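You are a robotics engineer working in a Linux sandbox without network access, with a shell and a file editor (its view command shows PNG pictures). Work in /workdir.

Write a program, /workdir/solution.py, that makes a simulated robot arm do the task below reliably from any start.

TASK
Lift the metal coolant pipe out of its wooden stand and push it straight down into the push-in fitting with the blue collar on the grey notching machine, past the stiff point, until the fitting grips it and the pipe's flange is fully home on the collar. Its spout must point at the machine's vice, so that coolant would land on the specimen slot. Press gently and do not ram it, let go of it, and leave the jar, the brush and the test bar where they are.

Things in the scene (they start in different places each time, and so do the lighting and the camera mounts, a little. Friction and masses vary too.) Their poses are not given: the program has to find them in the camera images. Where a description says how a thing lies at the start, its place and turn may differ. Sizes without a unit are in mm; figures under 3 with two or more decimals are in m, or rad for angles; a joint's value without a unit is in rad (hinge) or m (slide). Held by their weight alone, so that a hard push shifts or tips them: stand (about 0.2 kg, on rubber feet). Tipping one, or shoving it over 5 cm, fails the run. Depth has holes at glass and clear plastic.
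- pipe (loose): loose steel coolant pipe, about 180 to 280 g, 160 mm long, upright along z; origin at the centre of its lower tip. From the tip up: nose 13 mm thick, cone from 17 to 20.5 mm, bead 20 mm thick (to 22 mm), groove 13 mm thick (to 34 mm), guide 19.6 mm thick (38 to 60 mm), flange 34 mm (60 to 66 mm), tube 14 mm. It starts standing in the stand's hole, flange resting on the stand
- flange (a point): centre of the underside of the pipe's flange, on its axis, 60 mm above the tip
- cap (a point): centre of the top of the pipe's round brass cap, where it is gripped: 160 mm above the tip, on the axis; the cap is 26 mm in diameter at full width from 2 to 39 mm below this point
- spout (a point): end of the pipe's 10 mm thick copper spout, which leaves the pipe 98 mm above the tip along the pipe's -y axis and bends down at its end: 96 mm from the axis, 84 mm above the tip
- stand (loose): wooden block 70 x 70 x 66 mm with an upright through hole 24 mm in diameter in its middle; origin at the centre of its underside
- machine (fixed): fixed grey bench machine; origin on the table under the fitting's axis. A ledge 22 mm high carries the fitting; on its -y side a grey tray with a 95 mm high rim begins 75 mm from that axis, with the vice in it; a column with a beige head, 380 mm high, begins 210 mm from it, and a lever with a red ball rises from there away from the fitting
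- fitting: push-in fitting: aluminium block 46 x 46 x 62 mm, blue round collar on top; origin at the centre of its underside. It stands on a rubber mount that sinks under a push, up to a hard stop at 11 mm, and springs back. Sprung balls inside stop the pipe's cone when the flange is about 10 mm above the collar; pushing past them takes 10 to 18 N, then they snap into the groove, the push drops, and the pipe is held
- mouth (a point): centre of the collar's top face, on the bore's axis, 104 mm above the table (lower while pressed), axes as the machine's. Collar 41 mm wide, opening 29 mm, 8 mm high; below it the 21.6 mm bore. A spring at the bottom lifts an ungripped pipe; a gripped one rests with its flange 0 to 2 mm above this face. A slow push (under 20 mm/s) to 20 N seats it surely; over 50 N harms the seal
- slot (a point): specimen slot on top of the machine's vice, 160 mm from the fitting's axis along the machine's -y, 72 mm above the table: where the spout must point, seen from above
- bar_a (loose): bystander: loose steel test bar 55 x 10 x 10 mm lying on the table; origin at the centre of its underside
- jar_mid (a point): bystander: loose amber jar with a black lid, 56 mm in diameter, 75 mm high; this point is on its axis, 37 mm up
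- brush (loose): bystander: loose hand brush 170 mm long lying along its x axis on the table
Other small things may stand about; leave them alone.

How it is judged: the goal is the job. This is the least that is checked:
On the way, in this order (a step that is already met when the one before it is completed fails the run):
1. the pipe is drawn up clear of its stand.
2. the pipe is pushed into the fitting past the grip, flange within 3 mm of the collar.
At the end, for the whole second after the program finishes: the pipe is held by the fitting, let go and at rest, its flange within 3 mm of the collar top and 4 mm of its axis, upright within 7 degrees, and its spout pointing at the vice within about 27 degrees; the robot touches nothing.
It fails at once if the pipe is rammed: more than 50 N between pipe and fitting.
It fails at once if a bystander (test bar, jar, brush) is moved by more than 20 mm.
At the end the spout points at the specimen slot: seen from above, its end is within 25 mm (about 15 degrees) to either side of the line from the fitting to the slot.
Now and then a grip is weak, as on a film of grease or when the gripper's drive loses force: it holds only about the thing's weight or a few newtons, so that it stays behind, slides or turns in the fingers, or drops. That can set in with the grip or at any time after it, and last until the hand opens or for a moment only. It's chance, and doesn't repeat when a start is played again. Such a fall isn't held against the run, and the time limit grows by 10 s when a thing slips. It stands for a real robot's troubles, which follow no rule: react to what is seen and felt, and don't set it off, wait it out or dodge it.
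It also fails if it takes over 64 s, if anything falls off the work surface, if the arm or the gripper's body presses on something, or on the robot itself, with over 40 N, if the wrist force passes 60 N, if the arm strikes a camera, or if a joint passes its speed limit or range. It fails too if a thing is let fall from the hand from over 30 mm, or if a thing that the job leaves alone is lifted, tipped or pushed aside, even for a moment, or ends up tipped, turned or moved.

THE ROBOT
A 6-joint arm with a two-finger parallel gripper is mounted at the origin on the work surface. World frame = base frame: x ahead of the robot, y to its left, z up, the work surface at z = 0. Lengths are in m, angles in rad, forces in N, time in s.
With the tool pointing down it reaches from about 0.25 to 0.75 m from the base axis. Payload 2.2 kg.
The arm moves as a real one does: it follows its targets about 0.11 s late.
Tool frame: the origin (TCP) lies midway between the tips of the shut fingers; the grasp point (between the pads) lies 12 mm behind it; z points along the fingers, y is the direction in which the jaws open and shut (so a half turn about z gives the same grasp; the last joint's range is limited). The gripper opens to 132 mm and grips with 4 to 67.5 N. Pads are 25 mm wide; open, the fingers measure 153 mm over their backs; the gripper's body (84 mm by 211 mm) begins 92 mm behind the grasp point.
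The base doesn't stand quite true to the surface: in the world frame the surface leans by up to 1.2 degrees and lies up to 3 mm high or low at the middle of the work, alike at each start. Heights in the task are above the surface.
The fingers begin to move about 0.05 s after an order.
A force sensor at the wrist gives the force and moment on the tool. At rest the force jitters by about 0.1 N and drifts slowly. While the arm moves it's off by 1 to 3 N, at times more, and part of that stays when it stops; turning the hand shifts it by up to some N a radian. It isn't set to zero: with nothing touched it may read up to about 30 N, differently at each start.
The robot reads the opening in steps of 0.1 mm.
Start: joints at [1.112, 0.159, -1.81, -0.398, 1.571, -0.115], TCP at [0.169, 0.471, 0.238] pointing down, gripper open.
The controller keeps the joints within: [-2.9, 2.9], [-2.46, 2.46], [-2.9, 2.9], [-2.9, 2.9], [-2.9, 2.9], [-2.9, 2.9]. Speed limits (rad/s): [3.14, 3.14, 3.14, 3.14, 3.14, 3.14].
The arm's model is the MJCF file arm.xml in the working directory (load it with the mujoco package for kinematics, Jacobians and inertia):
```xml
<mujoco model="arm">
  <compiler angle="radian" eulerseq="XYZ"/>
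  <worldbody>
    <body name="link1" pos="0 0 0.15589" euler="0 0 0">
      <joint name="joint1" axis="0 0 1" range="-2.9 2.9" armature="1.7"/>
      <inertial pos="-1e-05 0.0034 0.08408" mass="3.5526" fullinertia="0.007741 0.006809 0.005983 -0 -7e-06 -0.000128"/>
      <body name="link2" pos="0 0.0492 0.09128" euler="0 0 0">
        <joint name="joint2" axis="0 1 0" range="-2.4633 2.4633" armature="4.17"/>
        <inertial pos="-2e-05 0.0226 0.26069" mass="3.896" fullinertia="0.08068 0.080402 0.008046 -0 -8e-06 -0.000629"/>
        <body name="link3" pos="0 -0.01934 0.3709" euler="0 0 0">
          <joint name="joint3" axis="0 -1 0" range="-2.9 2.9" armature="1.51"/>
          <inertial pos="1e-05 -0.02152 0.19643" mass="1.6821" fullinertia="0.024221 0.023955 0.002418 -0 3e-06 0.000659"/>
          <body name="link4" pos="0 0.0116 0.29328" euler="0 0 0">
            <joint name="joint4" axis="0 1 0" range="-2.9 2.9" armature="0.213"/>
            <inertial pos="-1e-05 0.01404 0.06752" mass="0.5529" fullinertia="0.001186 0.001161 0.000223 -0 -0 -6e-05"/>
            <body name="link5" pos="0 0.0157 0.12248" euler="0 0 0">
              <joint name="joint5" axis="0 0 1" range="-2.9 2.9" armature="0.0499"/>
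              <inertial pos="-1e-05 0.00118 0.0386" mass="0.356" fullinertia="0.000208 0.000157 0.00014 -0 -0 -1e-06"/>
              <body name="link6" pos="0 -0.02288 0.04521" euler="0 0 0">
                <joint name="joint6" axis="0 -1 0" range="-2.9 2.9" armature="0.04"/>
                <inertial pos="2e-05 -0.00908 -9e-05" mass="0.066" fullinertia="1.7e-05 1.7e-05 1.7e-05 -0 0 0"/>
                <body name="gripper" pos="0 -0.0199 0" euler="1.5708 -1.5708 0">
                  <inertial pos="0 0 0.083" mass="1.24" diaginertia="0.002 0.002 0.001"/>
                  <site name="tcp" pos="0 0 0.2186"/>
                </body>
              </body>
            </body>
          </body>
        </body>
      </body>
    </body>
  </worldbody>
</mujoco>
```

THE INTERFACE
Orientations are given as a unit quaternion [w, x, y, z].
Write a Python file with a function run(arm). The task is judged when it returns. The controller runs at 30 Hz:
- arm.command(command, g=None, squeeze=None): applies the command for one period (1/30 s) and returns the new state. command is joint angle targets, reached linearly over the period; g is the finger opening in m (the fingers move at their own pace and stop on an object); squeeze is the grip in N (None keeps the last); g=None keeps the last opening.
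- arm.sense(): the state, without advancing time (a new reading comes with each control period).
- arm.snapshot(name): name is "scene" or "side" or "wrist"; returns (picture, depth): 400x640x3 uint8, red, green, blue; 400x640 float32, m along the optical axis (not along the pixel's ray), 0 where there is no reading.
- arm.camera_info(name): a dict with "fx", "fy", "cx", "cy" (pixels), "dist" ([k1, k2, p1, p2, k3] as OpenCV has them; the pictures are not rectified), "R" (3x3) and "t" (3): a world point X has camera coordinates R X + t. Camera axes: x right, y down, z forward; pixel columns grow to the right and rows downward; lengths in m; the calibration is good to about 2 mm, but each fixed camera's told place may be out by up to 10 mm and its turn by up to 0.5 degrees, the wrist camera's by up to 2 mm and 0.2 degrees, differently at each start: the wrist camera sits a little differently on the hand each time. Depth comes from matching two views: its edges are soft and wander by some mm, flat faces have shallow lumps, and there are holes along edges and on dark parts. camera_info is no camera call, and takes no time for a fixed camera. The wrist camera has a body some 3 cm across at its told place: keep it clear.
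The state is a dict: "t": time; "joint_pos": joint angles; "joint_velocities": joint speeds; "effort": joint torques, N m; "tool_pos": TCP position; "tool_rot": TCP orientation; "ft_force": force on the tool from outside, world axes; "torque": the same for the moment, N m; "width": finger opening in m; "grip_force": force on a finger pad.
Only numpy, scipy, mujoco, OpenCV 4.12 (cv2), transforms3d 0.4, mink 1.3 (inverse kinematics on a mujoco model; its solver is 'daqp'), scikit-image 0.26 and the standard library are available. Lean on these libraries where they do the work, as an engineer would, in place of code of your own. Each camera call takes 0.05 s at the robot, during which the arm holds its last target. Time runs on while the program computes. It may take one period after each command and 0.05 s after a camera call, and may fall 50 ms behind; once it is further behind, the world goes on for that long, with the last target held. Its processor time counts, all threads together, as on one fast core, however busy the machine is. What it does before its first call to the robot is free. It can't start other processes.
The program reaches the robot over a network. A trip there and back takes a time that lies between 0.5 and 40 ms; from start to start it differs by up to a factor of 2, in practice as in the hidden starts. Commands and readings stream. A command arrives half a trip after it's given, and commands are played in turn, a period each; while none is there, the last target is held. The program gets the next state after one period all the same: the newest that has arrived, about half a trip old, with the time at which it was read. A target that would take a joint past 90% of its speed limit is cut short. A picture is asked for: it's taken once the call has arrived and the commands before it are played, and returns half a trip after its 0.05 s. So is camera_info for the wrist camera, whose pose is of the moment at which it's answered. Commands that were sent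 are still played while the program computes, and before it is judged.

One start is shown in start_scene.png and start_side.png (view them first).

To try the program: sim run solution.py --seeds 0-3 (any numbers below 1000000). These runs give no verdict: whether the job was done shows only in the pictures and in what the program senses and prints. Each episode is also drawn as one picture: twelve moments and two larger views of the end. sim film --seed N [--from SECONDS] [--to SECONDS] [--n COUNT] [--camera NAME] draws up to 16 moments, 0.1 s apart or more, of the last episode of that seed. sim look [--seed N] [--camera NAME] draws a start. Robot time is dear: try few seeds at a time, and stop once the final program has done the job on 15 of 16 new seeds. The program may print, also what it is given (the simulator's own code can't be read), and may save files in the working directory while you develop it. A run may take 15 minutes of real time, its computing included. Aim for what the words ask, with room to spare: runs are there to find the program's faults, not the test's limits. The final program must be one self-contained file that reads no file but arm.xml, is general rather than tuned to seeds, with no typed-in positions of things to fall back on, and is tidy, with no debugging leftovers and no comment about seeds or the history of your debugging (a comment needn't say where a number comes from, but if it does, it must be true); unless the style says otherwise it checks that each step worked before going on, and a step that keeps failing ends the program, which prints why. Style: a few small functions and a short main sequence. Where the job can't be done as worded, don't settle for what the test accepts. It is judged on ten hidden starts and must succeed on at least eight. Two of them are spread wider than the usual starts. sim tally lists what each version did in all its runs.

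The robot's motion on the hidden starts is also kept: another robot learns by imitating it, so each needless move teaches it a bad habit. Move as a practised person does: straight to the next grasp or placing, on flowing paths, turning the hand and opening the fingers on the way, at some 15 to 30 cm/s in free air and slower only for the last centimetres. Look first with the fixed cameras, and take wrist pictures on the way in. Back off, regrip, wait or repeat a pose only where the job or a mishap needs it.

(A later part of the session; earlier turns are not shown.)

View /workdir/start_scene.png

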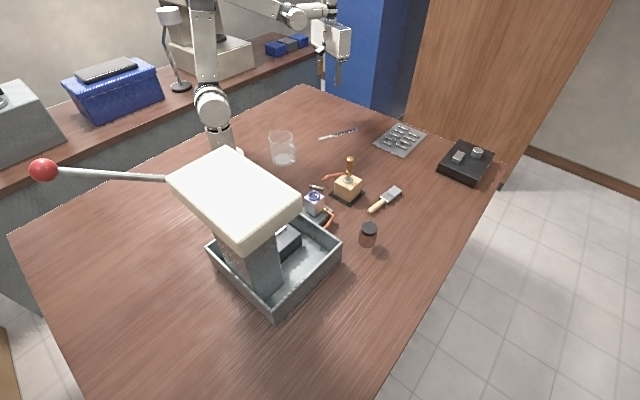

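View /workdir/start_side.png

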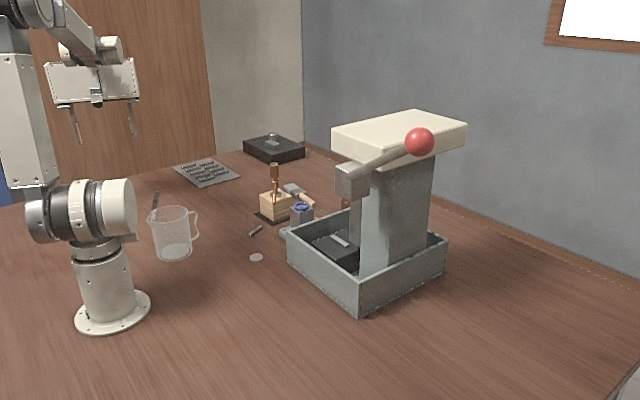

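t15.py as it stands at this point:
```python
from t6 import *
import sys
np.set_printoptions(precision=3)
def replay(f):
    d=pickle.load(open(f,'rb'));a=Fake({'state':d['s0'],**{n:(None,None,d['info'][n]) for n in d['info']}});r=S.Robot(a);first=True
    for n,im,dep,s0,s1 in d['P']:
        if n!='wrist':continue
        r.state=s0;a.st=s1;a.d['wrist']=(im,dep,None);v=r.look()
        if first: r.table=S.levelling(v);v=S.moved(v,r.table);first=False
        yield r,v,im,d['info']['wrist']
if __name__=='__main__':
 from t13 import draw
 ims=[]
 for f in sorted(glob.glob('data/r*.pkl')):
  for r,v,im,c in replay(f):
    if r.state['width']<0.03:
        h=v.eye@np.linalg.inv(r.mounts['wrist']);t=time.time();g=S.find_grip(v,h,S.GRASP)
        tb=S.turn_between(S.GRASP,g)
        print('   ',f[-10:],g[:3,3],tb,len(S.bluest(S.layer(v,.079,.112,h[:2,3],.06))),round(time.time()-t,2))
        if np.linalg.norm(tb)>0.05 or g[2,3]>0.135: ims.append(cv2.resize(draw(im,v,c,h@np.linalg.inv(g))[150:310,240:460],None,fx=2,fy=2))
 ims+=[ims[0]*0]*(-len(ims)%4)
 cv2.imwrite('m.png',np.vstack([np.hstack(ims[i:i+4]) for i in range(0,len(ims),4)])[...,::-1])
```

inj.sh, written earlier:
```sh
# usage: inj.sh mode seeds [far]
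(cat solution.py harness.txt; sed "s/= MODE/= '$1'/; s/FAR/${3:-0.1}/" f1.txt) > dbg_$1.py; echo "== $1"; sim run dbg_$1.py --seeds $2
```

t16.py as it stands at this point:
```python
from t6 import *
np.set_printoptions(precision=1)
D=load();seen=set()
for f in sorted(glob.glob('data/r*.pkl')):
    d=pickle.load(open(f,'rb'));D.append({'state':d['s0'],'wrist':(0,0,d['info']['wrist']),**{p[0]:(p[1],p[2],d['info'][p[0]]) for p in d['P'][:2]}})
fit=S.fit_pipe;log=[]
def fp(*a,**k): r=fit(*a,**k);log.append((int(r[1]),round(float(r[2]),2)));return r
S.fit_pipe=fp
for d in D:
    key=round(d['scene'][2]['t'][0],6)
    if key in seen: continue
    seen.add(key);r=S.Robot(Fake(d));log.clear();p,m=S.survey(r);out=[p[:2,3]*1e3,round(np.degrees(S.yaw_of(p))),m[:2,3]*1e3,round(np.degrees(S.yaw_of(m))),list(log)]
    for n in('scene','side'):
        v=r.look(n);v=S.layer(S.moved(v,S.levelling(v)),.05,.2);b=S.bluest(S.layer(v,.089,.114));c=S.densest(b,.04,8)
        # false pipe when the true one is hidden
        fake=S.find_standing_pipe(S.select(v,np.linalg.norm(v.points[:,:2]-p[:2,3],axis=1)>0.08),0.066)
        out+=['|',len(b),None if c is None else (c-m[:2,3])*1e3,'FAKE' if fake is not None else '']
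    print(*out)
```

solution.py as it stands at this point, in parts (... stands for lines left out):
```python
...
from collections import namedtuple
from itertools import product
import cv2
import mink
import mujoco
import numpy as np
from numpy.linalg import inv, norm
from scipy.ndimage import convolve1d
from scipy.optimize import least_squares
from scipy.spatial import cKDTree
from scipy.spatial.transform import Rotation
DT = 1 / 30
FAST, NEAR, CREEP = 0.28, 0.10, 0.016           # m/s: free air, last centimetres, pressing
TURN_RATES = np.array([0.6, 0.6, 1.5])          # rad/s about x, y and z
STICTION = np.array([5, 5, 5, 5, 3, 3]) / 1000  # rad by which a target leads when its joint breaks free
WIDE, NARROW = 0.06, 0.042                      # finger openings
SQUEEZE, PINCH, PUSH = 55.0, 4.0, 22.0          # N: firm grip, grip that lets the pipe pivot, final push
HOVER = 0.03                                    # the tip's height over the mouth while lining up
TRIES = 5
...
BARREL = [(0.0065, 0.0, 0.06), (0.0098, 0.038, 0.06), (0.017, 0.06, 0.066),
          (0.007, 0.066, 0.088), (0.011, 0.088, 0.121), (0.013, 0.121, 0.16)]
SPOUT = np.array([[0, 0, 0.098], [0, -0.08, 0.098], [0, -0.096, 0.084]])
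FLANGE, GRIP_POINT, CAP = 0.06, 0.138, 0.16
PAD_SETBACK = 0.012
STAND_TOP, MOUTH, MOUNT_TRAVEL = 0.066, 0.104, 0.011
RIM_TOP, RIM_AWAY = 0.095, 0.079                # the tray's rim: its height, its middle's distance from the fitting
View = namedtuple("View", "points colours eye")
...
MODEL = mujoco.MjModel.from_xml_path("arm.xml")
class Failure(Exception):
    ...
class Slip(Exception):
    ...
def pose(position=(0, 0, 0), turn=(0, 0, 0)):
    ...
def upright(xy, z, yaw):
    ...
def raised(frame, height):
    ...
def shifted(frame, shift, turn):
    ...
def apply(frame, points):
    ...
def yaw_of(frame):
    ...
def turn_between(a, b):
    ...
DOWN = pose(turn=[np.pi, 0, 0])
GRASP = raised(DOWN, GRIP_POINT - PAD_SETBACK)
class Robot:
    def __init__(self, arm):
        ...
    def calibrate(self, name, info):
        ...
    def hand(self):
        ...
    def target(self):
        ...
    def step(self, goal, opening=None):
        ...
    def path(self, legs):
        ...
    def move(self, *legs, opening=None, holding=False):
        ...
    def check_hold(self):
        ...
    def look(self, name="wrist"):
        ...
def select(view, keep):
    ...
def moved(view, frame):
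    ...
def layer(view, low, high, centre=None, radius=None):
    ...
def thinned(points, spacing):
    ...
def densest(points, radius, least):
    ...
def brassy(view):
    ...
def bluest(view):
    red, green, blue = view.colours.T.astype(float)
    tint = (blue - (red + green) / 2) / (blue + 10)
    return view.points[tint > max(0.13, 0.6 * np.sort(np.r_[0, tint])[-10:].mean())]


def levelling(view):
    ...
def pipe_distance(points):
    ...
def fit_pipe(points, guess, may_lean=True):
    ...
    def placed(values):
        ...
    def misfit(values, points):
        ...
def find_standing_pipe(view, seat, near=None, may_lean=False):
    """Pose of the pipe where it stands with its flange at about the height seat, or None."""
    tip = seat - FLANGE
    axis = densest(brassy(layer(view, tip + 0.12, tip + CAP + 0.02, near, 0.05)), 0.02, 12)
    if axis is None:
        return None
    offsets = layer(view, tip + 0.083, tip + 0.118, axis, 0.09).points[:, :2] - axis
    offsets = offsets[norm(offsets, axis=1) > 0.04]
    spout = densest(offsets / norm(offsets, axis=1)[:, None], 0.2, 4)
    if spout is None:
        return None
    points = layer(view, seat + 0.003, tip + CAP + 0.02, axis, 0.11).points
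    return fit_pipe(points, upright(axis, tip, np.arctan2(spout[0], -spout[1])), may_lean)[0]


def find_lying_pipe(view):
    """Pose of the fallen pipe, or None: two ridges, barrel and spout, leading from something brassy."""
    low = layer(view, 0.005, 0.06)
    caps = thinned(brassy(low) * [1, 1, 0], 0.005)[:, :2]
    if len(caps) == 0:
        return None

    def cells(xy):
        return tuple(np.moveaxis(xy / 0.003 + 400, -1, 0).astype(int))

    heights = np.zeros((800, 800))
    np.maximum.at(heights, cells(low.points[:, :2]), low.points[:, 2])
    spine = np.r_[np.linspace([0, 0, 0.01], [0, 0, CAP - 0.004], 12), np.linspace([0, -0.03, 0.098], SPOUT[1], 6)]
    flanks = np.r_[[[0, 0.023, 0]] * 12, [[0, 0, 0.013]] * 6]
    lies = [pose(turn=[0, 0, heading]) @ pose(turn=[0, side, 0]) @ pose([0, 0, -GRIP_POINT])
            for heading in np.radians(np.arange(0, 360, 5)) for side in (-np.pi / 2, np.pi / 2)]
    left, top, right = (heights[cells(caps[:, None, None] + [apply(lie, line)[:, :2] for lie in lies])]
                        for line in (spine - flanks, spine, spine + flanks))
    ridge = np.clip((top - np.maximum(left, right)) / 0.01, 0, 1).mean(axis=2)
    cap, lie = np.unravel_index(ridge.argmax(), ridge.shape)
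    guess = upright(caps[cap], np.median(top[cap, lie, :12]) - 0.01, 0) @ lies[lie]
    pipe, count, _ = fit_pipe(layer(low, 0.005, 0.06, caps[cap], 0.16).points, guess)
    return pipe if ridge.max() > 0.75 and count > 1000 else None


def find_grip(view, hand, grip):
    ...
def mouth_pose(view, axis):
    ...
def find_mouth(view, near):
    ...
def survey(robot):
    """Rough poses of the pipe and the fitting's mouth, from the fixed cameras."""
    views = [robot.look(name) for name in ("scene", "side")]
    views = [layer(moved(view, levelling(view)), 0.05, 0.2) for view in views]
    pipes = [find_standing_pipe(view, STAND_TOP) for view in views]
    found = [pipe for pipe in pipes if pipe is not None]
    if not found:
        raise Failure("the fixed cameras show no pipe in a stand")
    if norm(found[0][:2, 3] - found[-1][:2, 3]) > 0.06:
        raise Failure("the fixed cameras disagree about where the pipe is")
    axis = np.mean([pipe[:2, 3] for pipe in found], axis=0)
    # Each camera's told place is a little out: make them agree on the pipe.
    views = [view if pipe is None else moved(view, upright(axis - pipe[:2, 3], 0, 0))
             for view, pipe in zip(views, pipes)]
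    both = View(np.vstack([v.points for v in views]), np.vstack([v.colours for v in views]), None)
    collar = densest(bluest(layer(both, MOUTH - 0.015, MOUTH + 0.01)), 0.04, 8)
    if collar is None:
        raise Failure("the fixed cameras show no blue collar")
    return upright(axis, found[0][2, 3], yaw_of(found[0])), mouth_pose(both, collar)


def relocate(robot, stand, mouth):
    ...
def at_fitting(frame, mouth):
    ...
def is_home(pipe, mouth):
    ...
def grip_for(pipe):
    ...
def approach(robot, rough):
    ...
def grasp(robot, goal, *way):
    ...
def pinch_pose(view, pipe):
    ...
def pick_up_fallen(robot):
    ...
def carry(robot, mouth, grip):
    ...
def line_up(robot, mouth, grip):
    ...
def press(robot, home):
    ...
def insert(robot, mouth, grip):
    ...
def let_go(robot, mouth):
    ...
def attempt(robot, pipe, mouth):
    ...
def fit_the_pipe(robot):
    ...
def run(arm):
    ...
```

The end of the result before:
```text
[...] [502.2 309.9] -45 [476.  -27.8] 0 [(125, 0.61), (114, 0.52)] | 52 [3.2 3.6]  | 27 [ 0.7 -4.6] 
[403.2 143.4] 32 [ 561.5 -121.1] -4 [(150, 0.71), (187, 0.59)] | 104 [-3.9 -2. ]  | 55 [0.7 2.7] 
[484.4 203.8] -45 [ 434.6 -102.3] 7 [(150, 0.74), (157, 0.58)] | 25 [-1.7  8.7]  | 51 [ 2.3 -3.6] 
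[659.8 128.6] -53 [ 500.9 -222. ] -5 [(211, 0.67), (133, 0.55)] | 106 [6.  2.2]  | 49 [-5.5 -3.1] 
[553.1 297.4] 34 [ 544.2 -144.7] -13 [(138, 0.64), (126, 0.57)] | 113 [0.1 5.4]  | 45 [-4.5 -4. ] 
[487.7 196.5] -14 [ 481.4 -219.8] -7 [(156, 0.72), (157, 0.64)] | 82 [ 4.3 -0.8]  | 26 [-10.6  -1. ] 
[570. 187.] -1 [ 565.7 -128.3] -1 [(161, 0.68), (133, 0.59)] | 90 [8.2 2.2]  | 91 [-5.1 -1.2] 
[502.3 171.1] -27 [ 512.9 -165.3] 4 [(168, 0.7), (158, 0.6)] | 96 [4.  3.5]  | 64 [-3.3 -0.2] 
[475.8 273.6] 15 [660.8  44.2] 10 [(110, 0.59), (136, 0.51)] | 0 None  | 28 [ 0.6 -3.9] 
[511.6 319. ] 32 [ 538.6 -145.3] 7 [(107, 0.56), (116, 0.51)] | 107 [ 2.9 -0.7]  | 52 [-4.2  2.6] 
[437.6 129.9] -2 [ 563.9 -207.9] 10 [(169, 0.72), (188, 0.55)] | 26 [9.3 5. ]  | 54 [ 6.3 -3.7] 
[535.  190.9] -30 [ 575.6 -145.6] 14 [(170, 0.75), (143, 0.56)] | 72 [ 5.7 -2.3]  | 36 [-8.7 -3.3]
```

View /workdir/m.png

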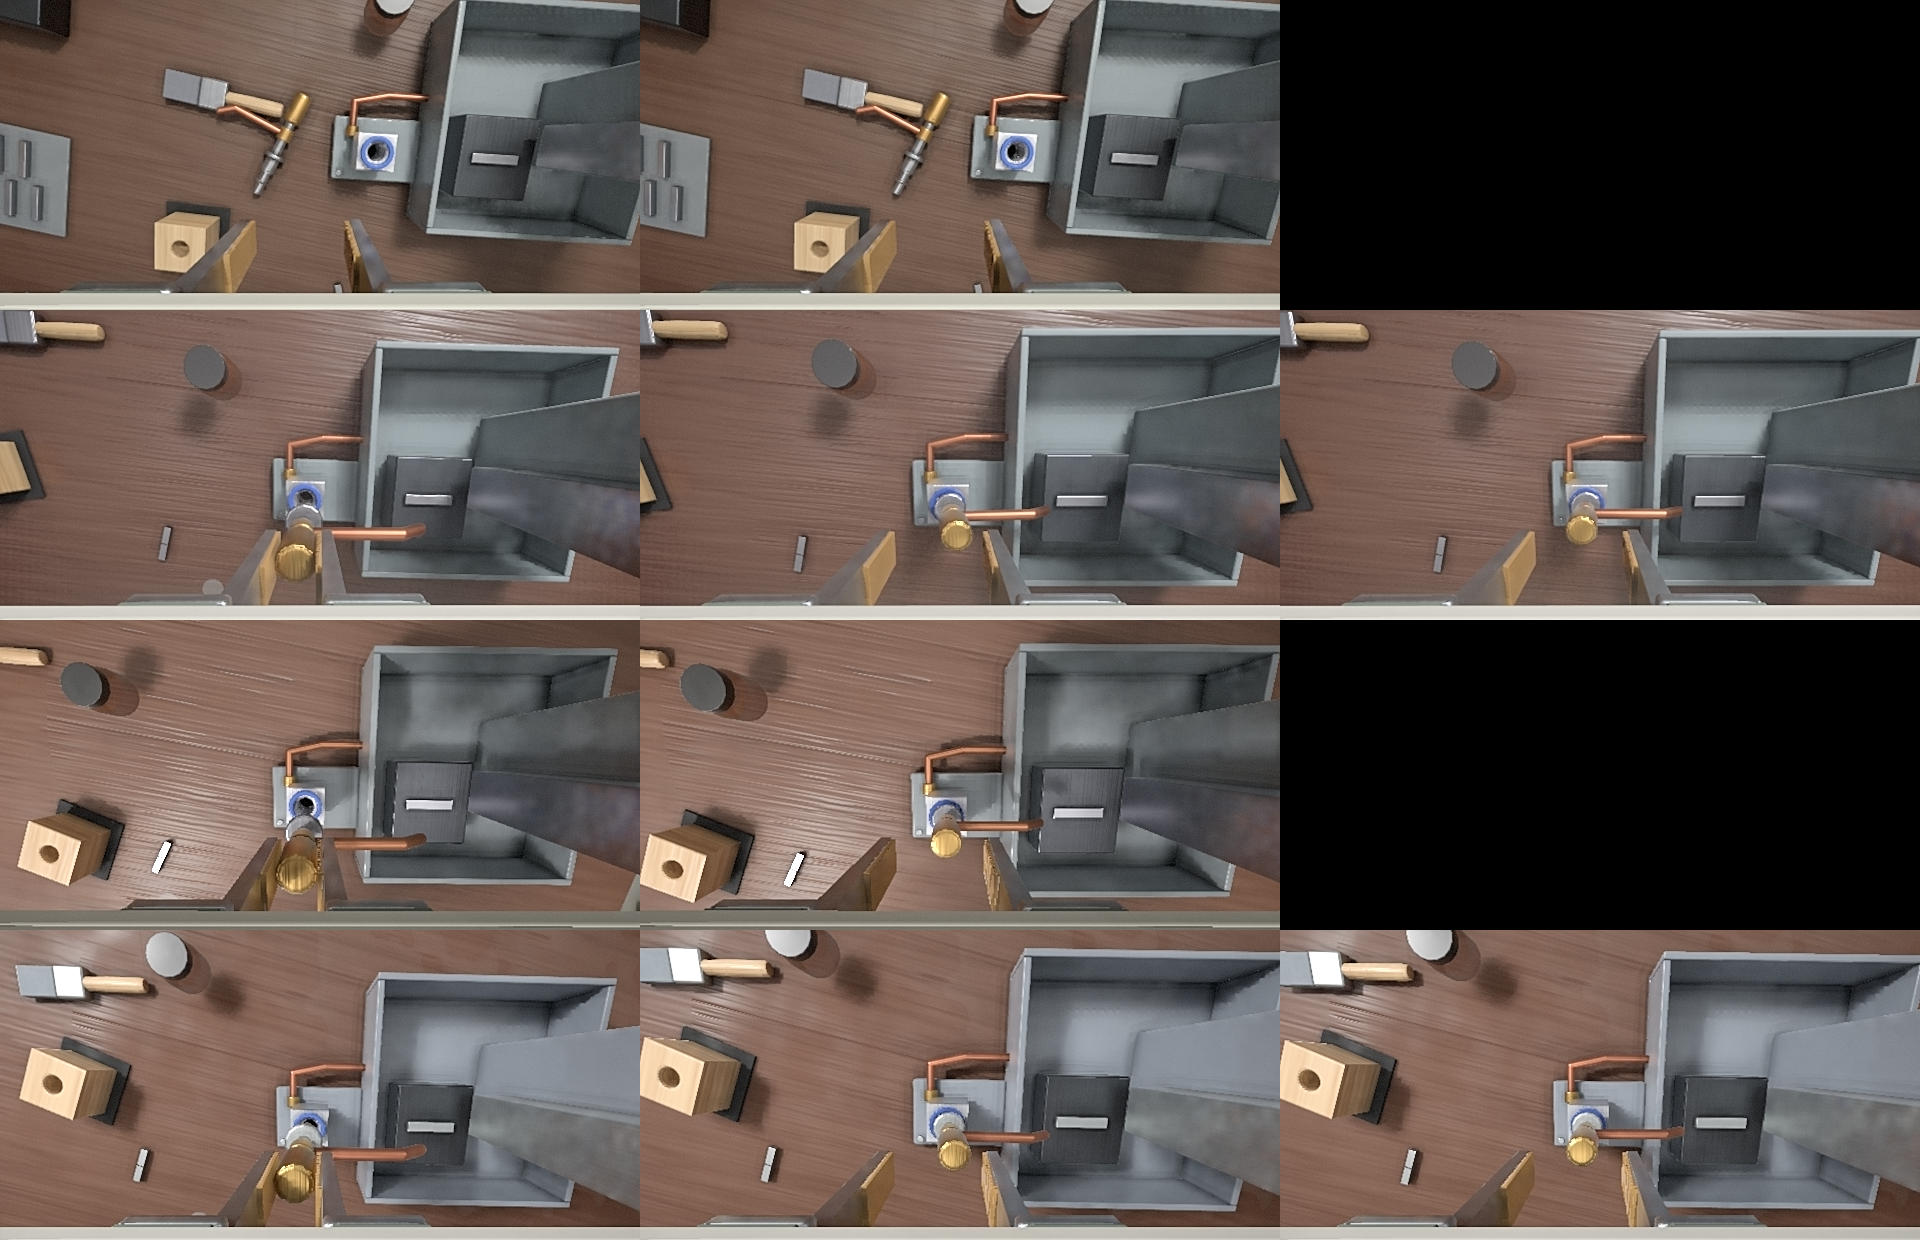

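```bash
cd /workdir; python - <<'E'
s=open('solution.py').read()
def rep(a,b):
    global s
    assert a in s,a
    s=s.replace(a,b)
a=s.index("    axis = densest(brassy(layer(view, tip");b=s.index("def find_lying_pipe")
s=s[:a]+'''    brass = brassy(layer(view, tip + 0.12, tip + CAP + 0.02, near, 0.05))
    while (axis := densest(brass, 0.02, 10)) is not None:
        offsets = layer(view, tip + 0.083, tip + 0.118, axis, 0.09).points[:, :2] - axis
        offsets = offsets[norm(offsets, axis=1) > 0.04]
        spout = densest(offsets / norm(offsets, axis=1)[:, None], 0.2, 4)
        if spout is not None:
            points = layer(view, seat + 0.003, tip + CAP + 0.02, axis, 0.11).points
            pipe, count, share = fit_pipe(points, upright(axis, tip, np.arctan2(spout[0], -spout[1])), may_lean)
            if count > 50 and share > 0.2:
                return pipe
        brass = brass[norm(brass[:, :2] - axis, axis=1) > 0.03]
    return None


'''+s[b:]
rep("[-10:].mean()","[-30:].mean()")
rep("MOUTH + 0.01)), 0.04, 8)","MOUTH + 0.01)), 0.04, 5)")
open('solution.py','w').write(s)
E
sed -i "s/out+=\['|',/out+=['|',log[2:],/" t16.py; python t16.py
cat > t17.py <<'E'
from t15 import *
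fit=S.fit_pipe;log=[]
def fp(*a,**k): r=fit(*a,**k);log.append((int(r[1]),round(float(r[2]),2)));return r
S.fit_pipe=fp
for f in sorted(glob.glob('data/r*.pkl')):
  out=[]
  for i,(r,v,im,c) in enumerate(replay(f)):
    h=r.hand[:2,3];log.clear()
    if r.state['width']>0.05:
        p=S.find_standing_pipe(v,0.066 if i==0 else .104,h,i>0);out+=[list(log),p is not None]
    else: out+=[len(S.bluest(S.layer(v,.079,.112,h,.06)))]
  print(*out)
E
python t17.py
```

```text
[584.1 297.8] -37 [466.6 -81.6] -13 [(141, 0.63), (112, 0.52)] | [] 64 [2.7 2.7]  | [] 60 [1.7 1.7] 
[406.9 303.9] -19 [452.4 -33.7] 14 [(115, 0.58), (149, 0.54)] | [] 0 None  | [] 63 [ 0.8 -2.6] 
[449.4 328.2] -67 [606.2 -87.2] -12 [(114, 0.62), (151, 0.54)] | [] 80 [-4.8 -0.3]  | [] 44 [3.  0.1] 
[513.  166.4] -32 [541.  -22.2] -4 [(160, 0.69), (141, 0.56)] | [] 45 [-1.2  2.5]  | [] 20 [ 1.7 -5.2] 
[478.4 120.5] -33 [620.9  -0.4] -10 [(179, 0.73), (153, 0.58)] | [] 88 [0.3 0.4]  | [] 87 [ 0.3 -0.2] 
[503.1  66.9] -60 [ 560.5 -149.9] -4 [(175, 0.74), (220, 0.59)] | [] 61 [ 6.1 -0.1]  | [] 55 [-3.6  6.3] 
[557.6 241.8] 2 [527.2 -27.6] -3 [(142, 0.67), (137, 0.59)] | [] 68 [ 5.4 -0.3]  | [] 58 [4.9 2.5] 
[483.6 252.1] -14 [ 438. -132.] -6 [(155, 0.68), (132, 0.58)] | [] 90 [ 0.4 -0.1]  | [] 46 [-4.5  1.3] 
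[586.9 169.1] -37 [ 462.7 -149. ] 8 [(175, 0.68), (124, 0.56)] | [] 87 [8.1 5.8]  | [] 122 [-7.1 -5.3] 
[630.1 161.6] -18 [ 606.1 -127.5] 9 [(212, 0.63), (159, 0.51)] | [] 53 [ 1.7 -2.8]  | [] 77 [-0.3  5. ] 
[451.  253.7] -4 [ 535.8 -217.8] -9 [(143, 0.66), (175, 0.57)] | [] 52 [ 9. -1.]  | [] 105 [-5.2  3.3] 
[553.6 163.2] -34 [ 446.7 -210.1] -11 [(190, 0.68), (123, 0.56)] | [] 78 [-2.3 -4.7]  | [] 148 [5.6 5.1] 
[553.6 101.1] -34 [ 575.8 -169.5] -8 [(181, 0.69), (159, 0.53)] | [] 92 [ 9.6 -3.3]  | [] 74 [-9.   5.8] 
[565.5 164.9] -21 [591.2 -13.4] -7 [(185, 0.74), (134, 0.55)] | [] 55 [3.3 5.2]  | [] 59 [-3.3 -3.4] 
[408.7 312.1] -33 [541.  -58.3] 12 [(105, 0.58), (119, 0.5)] | [] 0 None  | [] 45 [0.6 0.6] 
[552.7 308.5] -44 [664.2 -58. ] -12 [(144, 0.69), (91, 0.48)] | [] 106 [4.6 2.3]  | [] 54 [-6.1 -1.4] 
[600.8  47.2] -2 [ 493.4 -173.2] 2 [(207, 0.63), (160, 0.51)] | [] 87 [3.5 0.1]  | [] 124 [-2.7  3.2] 
[568.8 278.2] -30 [ 501.7 -230.2] 4 [(156, 0.73), (119, 0.51)] | [] 97 [-1.6  3.4]  | [] 45 [ 3.7 -4.6] 
[508.1 184. ] -24 [499.1 -43. ] -12 [(152, 0.68), (149, 0.53)] | [] 76 [1.9 1.8]  | [(459, 0.18)] 38 [-5.9 -0.5] 
[502.2 309.9] -45 [477.3 -28.5] 0 [(125, 0.61), (114, 0.52)] | [] 71 [0.8 5.2]  | [] 37 [-0.6 -4.3] 
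[403.2 143.4] 32 [ 560.4 -120.7] -4 [(150, 0.71), (187, 0.59)] | [] 109 [-2.5 -2.3]  | [] 81 [1.3 3.9] 
[484.4 203.8] -45 [ 434.1 -102.8] 7 [(150, 0.74), (157, 0.58)] | [] 55 [2.4 7.1]  | [] 98 [ 1.7 -3.4] 
[659.8 128.6] -53 [ 500.9 -223.6] -4 [(211, 0.67), (133, 0.55)] | [] 115 [5.5 3.8]  | [] 63 [-6.5 -2.1] 
[553.1 297.4] 34 [ 542.8 -144.6] -13 [(138, 0.64), (126, 0.57)] | [] 115 [1.4 5.5]  | [] 65 [-3.8 -5.9] 
[487.7 196.5] -14 [ 480.5 -220.3] -7 [(156, 0.72), (157, 0.64)] | [] 90 [ 4.7 -0.8]  | [] 37 [-8.3 -1.2] 
[570. 187.] -1 [ 567.2 -127.5] -2 [(161, 0.68), (133, 0.59)] | [] 97 [6.6 1.7]  | [] 102 [-5.8 -1. ] 
[502.3 171.1] -27 [ 512.8 -163.9] 4 [(168, 0.7), (158, 0.6)] | [] 104 [4.  2.5]  | [] 87 [-4.4 -1.6] 
[475.8 273.6] 15 [663.3  43.2] 10 [(110, 0.59), (136, 0.51)] | [] 0 None  | [] 48 [ 0.6 -3.9] 
[511.6 319. ] 32 [ 538.4 -144.9] 7 [(107, 0.56), (116, 0.51)] | [] 114 [ 2.7 -0.3]  | [] 75 [-4.9  1.1] 
[437.6 129.9] -2 [ 563.5 -208.5] 10 [(169, 0.72), (188, 0.55)] | [] 26 [9.7 5.5]  | [] 80 [ 6.3 -3.7] 
[535.  190.9] -30 [ 574.5 -146.5] 14 [(170, 0.75), (143, 0.56)] | [] 86 [ 6. -2.]  | [] 43 [-7.2 -2.3] 
[(1475, 0.85)] True 312 [(1468, 0.89)] True
[(1473, 0.87)] True 352 [(1373, 0.89)] True
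[(1455, 0.86)] True 312 [(1527, 0.89)] True
[(1416, 0.84)] True 304 [(1507, 0.86)] True
[(1499, 0.88)] True 300 [(1500, 0.86)] True
[(1452, 0.85)] True 289 [(1440, 0.86)] True
[(1526, 0.87)] True 310 [(1518, 0.88)] True
[(1453, 0.86)] True 288 [(1564, 0.89)] True
[(1539, 0.87)] True 278 [(1542, 0.87)] True
[(1457, 0.66)] True 292 [(1492, 0.87)] True
[(1482, 0.86)] True 315 [(1887, 0.87)] True [(1462, 0.87)] True
[(1497, 0.87)] True [] False 300 [(1468, 0.87)] True
[(1443, 0.85)] True 221 [(1396, 0.9)] True
[(1509, 0.87)] True 271 [(1455, 0.89)] True [(1413, 0.87)] True
[(1443, 0.87)] True 323 [(1802, 0.89)] True [(1525, 0.87)] True
[(1508, 0.85)] True 294 [(1480, 0.88)] True
[(1518, 0.69)] True 281 [(1502, 0.86)] True
[(1440, 0.84)] True 297 [(1434, 0.88)] True
[(1507, 0.87)] True 335 [(1491, 0.88)] True
[(1472, 0.86)] True 266 [(1471, 0.88)] True
[(1538, 0.88)] True 298 [(1532, 0.89)] True
[(1478, 0.86)] True 237 [(1527, 0.88)] True
[(1496, 0.78)] True 352 [(1376, 0.89)] True
[(1511, 0.88)] True 319 [(1510, 0.88)] True
[(1544, 0.88)] True 280 [(1531, 0.88)] True
[(1424, 0.85)] True 321 [(1388, 0.87)] True
[(1497, 0.88)] True 289 [(1525, 0.87)] True
[(1526, 0.88)] True [] False [] False 0
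[(1472, 0.88)] True [] False [] False 10
[(1507, 0.86)] True [] False [] False 446 130 131 139 [(978, 0.81)] True
[(1482, 0.87)] True [] False [] False
[(1526, 0.88)] True [] False [] False 439 173 163 [(1138, 0.86)] True
[(1466, 0.86)] True [] False [] False 506 [(1023, 0.82)] True
[(1455, 0.85)] True [] False [] False 448 [(1078, 0.85)] True
[(1501, 0.85)] True [] False [] False 0
[(1503, 0.86)] True [] False [] False 14
[(1518, 0.87)] True [] False [] False 429 [(869, 0.85)] True [(1564, 0.87)] True [(1486, 0.9)] True
[(1510, 0.88)] True [] False [] False 0
[(1520, 0.86)] True [] False [] False 213 [(1548, 0.89)] True
[(1515, 0.88)] True [(707, 0.65)] True 312 [(1490, 0.89)] True
[(1510, 0.88)] True [] False [] False 189 [(1480, 0.88)] True
[(1526, 0.87)] True [] False [] False
[(1579, 0.9)] True 340 [(1602, 0.89)] True [(1455, 0.88)] True
[(1510, 0.87)] True 311 [(1392, 0.87)] True
[(1561, 0.87)] True 239 [(1603, 0.91)] True [(1452, 0.87)] True
```

```bash
cd /workdir; sed -i 's/if count > 50 and share > 0.2:/if count > 50 and share > 0.3:/' solution.py; python t16.py | grep -c FAKE; grep -n "DBG\|seed" solution.py; awk 'length>120' solution.py; wc -l solution.py; sim run solution.py --seeds 100-115; sim tally | tail -3
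```

```text
0
557 solution.py
seed 100: ran (13.38 s, 0.05 s of it while the program computed)
  peaks (forces smoothed over 0.04 s; joint_speed as a share of its limit): {'wrist_N': 25.17, 'joint_speed': 0.2}
  printed:
    Done: the pipe is home in the fitting, its spout towards the vice.
seed 101: ran (13.41 s, 0.06 s of it while the program computed)
  peaks (forces smoothed over 0.04 s; joint_speed as a share of its limit): {'wrist_N': 21.67, 'joint_speed': 0.2}
  printed:
    Done: the pipe is home in the fitting, its spout towards the vice.
seed 102: ran (13.14 s, 0.22 s of it while the program computed)
  peaks (forces smoothed over 0.04 s; joint_speed as a share of its limit): {'wrist_N': 22.31, 'joint_speed': 0.23}
  printed:
    Done: the pipe is home in the fitting, its spout towards the vice.
seed 103: ran (15.91 s, 0.11 s of it while the program computed)
  peaks (forces smoothed over 0.04 s; joint_speed as a share of its limit): {'wrist_N': 26.85, 'joint_speed': 0.23}
  printed:
    Slip: the pipe left the fingers.
    The pipe is not home yet.
    Done: the pipe is home in the fitting, its spout towards the vice.
seed 104: ran (13.86 s, 0.11 s of it while the program computed)
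  peaks (forces smoothed over 0.04 s; joint_speed as a share of its limit): {'wrist_N': 22.31, 'joint_speed': 0.22}
  printed:
    Done: the pipe is home in the fitting, its spout towards the vice.
seed 105: ran (12.87 s, 0.11 s of it while the program computed)
  peaks (forces smoothed over 0.04 s; joint_speed as a share of its limit): {'wrist_N': 21.72, 'joint_speed': 0.21}
  printed:
    Done: the pipe is home in the fitting, its spout towards the vice.
seed 106: ran (16.87 s, 0.11 s of it while the program computed)
  peaks (forces smoothed over 0.04 s; joint_speed as a share of its limit): {'wrist_N': 22.52, 'joint_speed': 0.4}
  printed:
    Slip: the pipe left the fingers.
    The pipe is not home yet.
    Done: the pipe is home in the fitting, its spout towards the vice.
seed 107: ran (13.59 s, 0.23 s of it while the program computed)
  peaks (forces smoothed over 0.04 s; joint_speed as a share of its limit): {'wrist_N': 24.49, 'joint_speed': 0.23}
  printed:
    Done: the pipe is home in the fitting, its spout towards the vice.
seed 108: ran (13.37 s, 0.28 s of it while the program computed)
  peaks (forces smoothed over 0.04 s; joint_speed as a share of its limit): {'wrist_N': 21.59, 'joint_speed': 0.22}
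  printed:
    Done: the pipe is home in the fitting, its spout towards the vice.
seed 109: ran (13.33 s)
  peaks (forces smoothed over 0.04 s; joint_speed as a share of its limit): {'wrist_N': 22.35, 'joint_speed': 0.19}
  printed:
    Done: the pipe is home in the fitting, its spout towards the vice.
seed 110: ran (13.26 s, 0.17 s of it while the program computed)
  peaks (forces smoothed over 0.04 s; joint_speed as a share of its limit): {'wrist_N': 23.02, 'joint_speed': 0.26}
  printed:
    Done: the pipe is home in the fitting, its spout towards the vice.
seed 111: ran (12.97 s, 0.11 s of it while the program computed)
  peaks (forces smoothed over 0.04 s; joint_speed as a share of its limit): {'wrist_N': 23.13, 'joint_speed': 0.22}
  printed:
    Done: the pipe is home in the fitting, its spout towards the vice.
seed 112: ran (13.42 s, 0.06 s of it while the program computed)
  peaks (forces smoothed over 0.04 s; joint_speed as a share of its limit): {'wrist_N': 22.72, 'joint_speed': 0.21}
  printed:
    Done: the pipe is home in the fitting, its spout towards the vice.
seed 113: ran (13.9 s)
  peaks (forces smoothed over 0.04 s; joint_speed as a share of its limit): {'wrist_N': 24.71, 'joint_speed': 0.26}
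  printed:
    Done: the pipe is home in the fitting, its spout towards the vice.
seed 114: ran (13.52 s, 0.1 s of it while the program computed)
  peaks (forces smoothed over 0.04 s; joint_speed as a share of its limit): {'wrist_N': 24.71, 'joint_speed': 0.37}
  printed:
    Done: the pipe is home in the fitting, its spout towards the vice.
seed 115: ran (12.92 s, 0.06 s of it while the program computed)
  peaks (forces smoothed over 0.04 s; joint_speed as a share of its limit): {'wrist_N': 22.22, 'joint_speed': 0.64}
  printed:
    Done: the pipe is home in the fitting, its spout towards the vice.
seed 100 drawn, picture: /workdir/pics/film_77_100.png
seed 101 drawn, picture: /workdir/pics/film_77_101.png
seed 102 drawn, picture: /workdir/pics/film_77_102.png
seed 103 drawn, picture: /workdir/pics/film_77_103.png
seed 104 drawn, picture: /workdir/pics/film_77_104.png
seed 105 drawn, picture: /workdir/pics/film_77_105.png
seed 106 drawn, picture: /workdir/pics/film_77_106.png
seed 107 drawn, picture: /workdir/pics/film_77_107.png
seed 108 drawn, picture: /workdir/pics/film_77_108.png
seed 109 drawn, picture: /workdir/pics/film_77_109.png
seed 110 drawn, picture: /workdir/pics/film_77_110.png
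seed 111 drawn, picture: /workdir/pics/film_77_111.png
seed 112 drawn, picture: /workdir/pics/film_77_112.png
seed 113 drawn, picture: /workdir/pics/film_77_113.png
seed 114 drawn, picture: /workdir/pics/film_77_114.png
seed 115 drawn, picture: /workdir/pics/film_77_115.png
16 run
version 28, dbg_fallin.py: 1 runs, on seeds 43; peak wrist force 4 N, highest fall 27 mm, largest shift of a thing to be left alone 0 mm
version 29, dbg_weak.py: 1 runs, on seeds 44; peak wrist force 27 N, highest fall 0 mm, largest shift of a thing to be left alone 0 mm
version 30, solution.py as it stands: 16 runs, on seeds 100-115; peak wrist force 27 N, highest fall 0 mm, largest shift of a thing to be left alone 0 mm
```

```bash
cd /workdir; python -c "
import cv2,numpy as np
T=[]
for s in range(100,116):
    im=cv2.imread(f'pics/film_77_{s}.png');a=cv2.resize(im[810:990,230:500],(300,200));side=im[675:,600:]
    b=cv2.resize(side[130:330,170:440],(270,200));cv2.putText(a,str(s),(4,16),0,.6,(0,255,255),2);T.append(np.hstack([a,b]))
cv2.imwrite('m.png',np.vstack([np.hstack(T[i:i+3]+[T[0]*0]*(3-len(T[i:i+3]))) for i in range(0,16,3)]))"
sim film --seed 103 --from 3.5 --to 12 --n 16 --camera side; sim film --seed 106 --from 3.5 --to 9.5 --n 16 --camera side; sim tally | sed -n 12,30p
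```

View /workdir/m.png

```text
picture: /workdir/pics/part_1_103.png
picture: /workdir/pics/part_2_106.png
version 29, dbg_weak.py: 1 runs, on seeds 44; peak wrist force 27 N, highest fall 0 mm, largest shift of a thing to be left alone 0 mm
version 30, solution.py as it stands: 16 runs, on seeds 100-115; peak wrist force 27 N, highest fall 0 mm, largest shift of a thing to be left alone 0 mm
```

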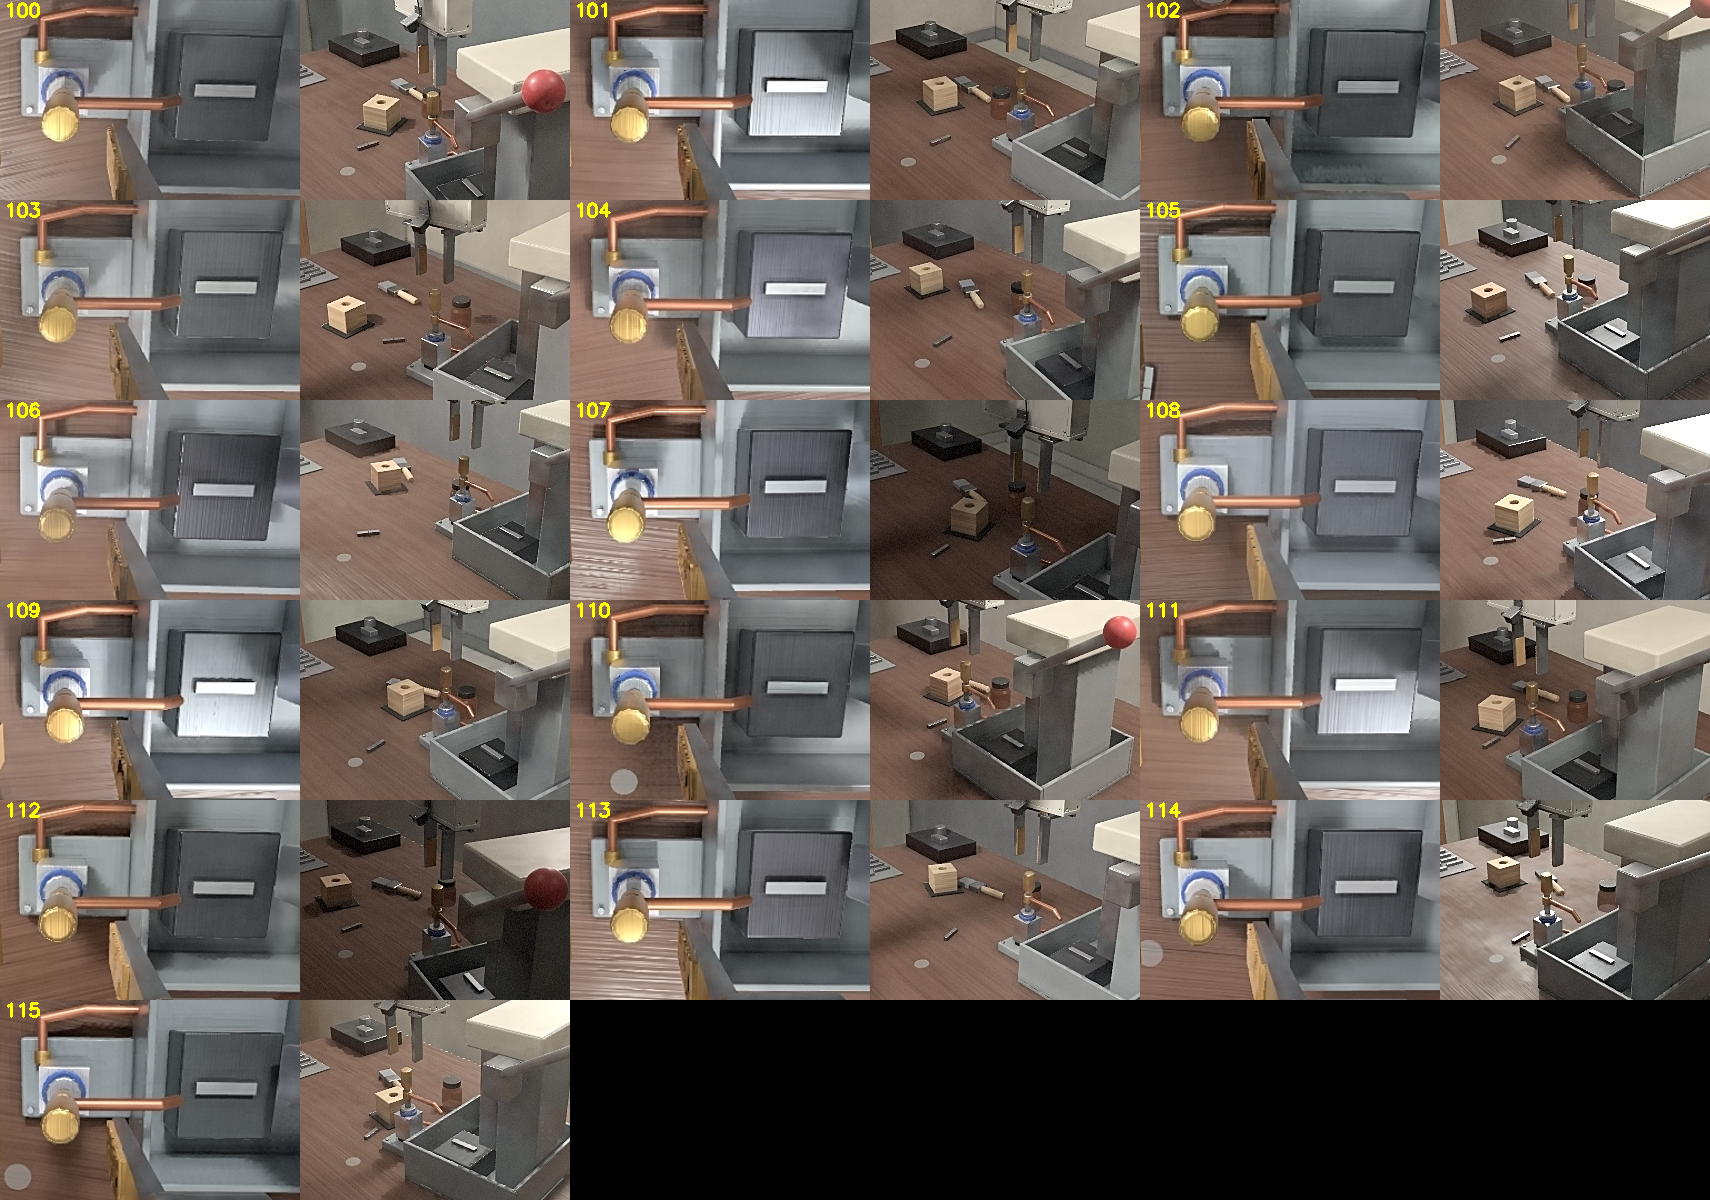

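View /workdir/pics/part_1_103.png

View /workdir/pics/part_2_106.png

```bash
cd /workdir; sim tally; mkdir -p dev; mv dbg*.py t[0-9]*.py base.py v_before_lying.py cap.py ex.py lib.py harness.txt f1.txt inj.sh m*.png data dev/; rm -rf __pycache__; ls; grep -n "open(\|from_xml\|print(" solution.py
```

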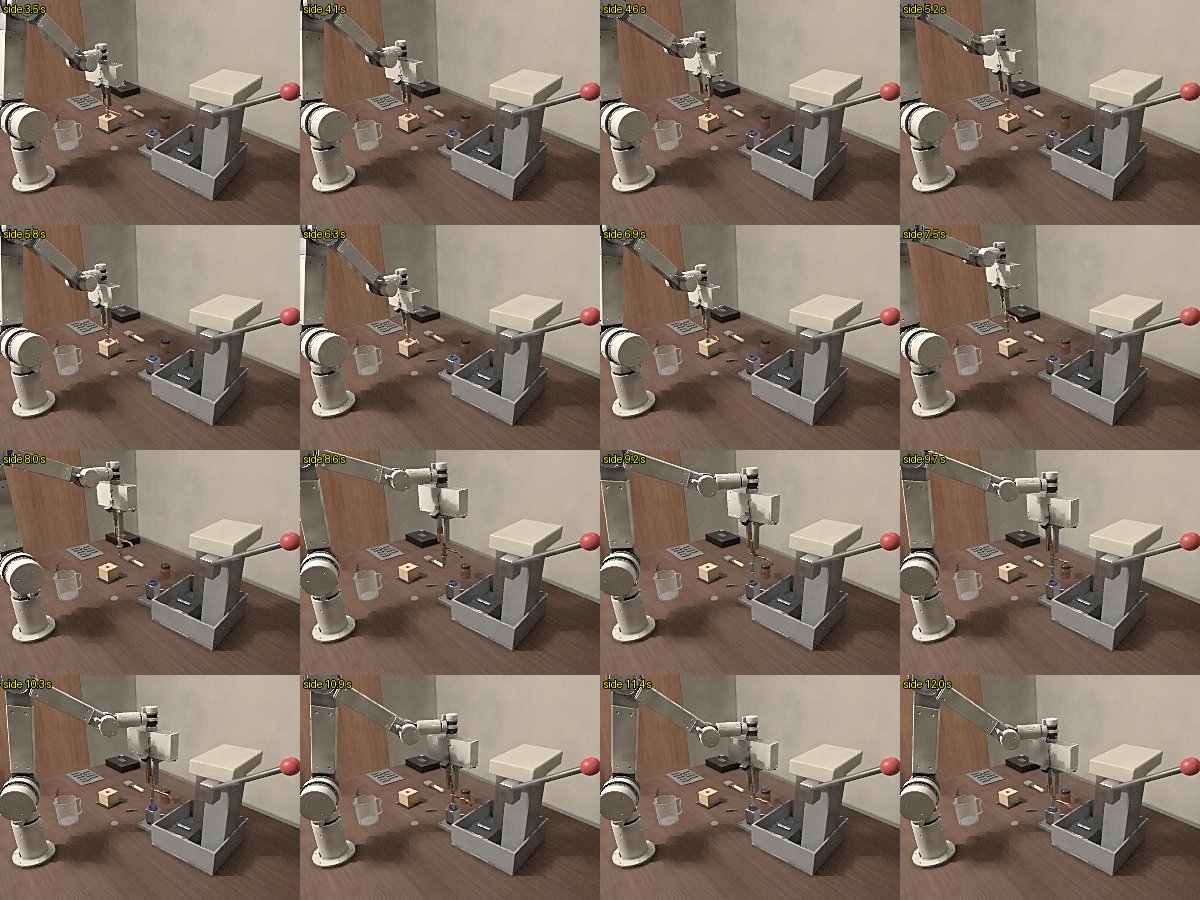

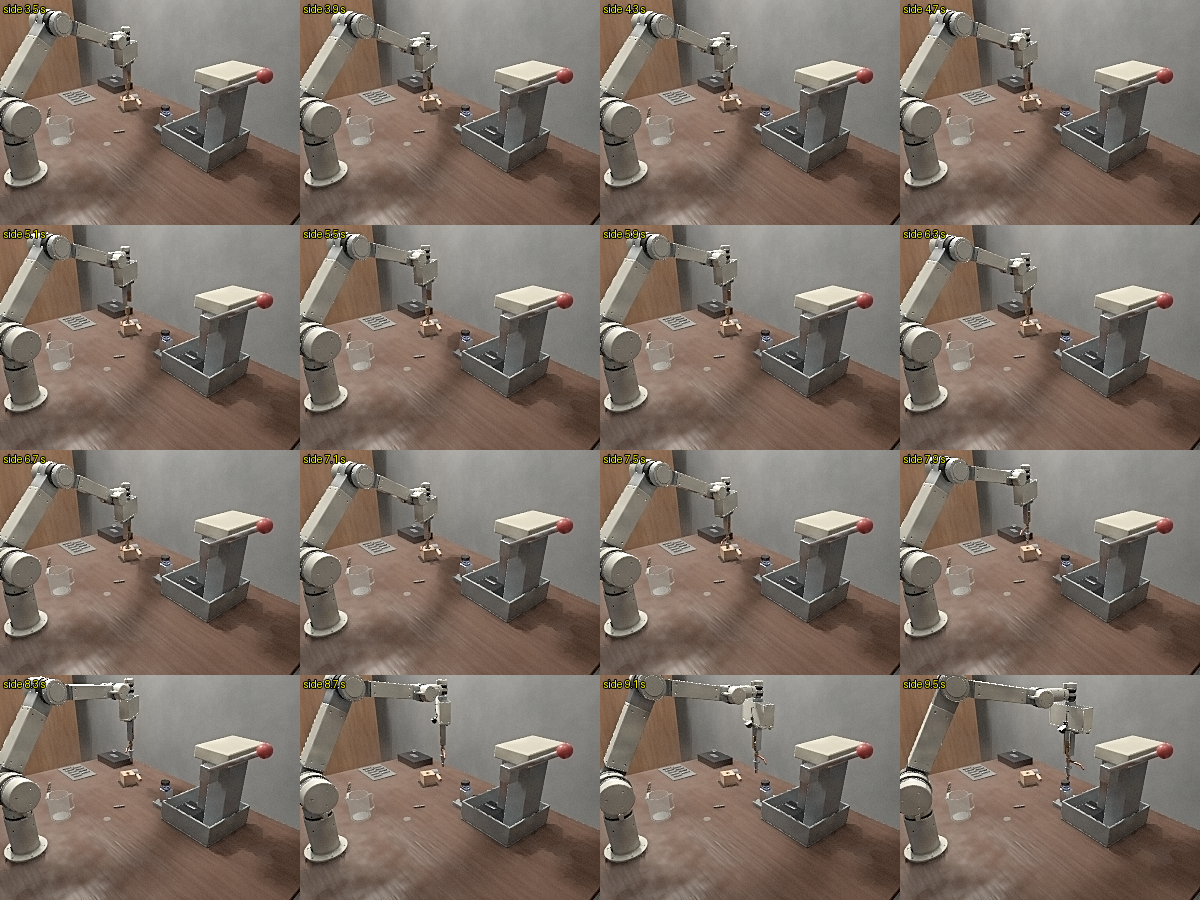

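```text
versions 1-18: 50 runs
version 19, dbg_drop.py: 1 runs, on seeds 0; peak wrist force 3 N, highest fall 101 mm, largest shift of a thing to be left alone 0 mm
version 20, dbg_drop.py: 1 runs, on seeds 10; peak wrist force 3 N, highest fall 113 mm, largest shift of a thing to be left alone 0 mm
version 21, dbg_drop.py: 1 runs, on seeds 6; peak wrist force 21 N, highest fall 102 mm, largest shift of a thing to be left alone 35 mm
version 22, dbg_drop.py: 1 runs, on seeds 11; peak wrist force 3 N, highest fall 102 mm, largest shift of a thing to be left alone 0 mm
version 23, dbg_drop.py: 1 runs, on seeds 0; peak wrist force 23 N, highest fall 113 mm, largest shift of a thing to be left alone 0 mm
version 24, dbg_drop.py: 1 runs, on seeds 6; peak wrist force 23 N, highest fall 0 mm, largest shift of a thing to be left alone 0 mm
version 25, dbg_drop.py: 1 runs, on seeds 11; peak wrist force 22 N, highest fall 102 mm, largest shift of a thing to be left alone 0 mm
version 26, dbg_drop.py: 1 runs, on seeds 41; peak wrist force 3 N, highest fall 114 mm, largest shift of a thing to be left alone 52 mm
version 27, dbg_push.py: 1 runs, on seeds 42; peak wrist force 26 N, highest fall 0 mm, largest shift of a thing to be left alone 0 mm
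version 28, dbg_fallin.py: 1 runs, on seeds 43; peak wrist force 4 N, highest fall 27 mm, largest shift of a thing to be left alone 0 mm
version 29, dbg_weak.py: 1 runs, on seeds 44; peak wrist force 27 N, highest fall 0 mm, largest shift of a thing to be left alone 0 mm
version 30, solution.py as it stands: 16 runs, on seeds 100-115; peak wrist force 27 N, highest fall 0 mm, largest shift of a thing to be left alone 0 mm
arm.xml
dev
pics
solution.py
start_scene.png
start_side.png
40:MODEL = mujoco.MjModel.from_xml_path("arm.xml")
506:        print("The nose is blocked: lifting the pipe to look again.")
543:            print(f"Slip: {slip}.")
548:        print("The pipe is not home yet.")
555:        print("Done: the pipe is home in the fitting, its spout towards the vice.")
557:        print(f"Stopped: {failure}.")
```

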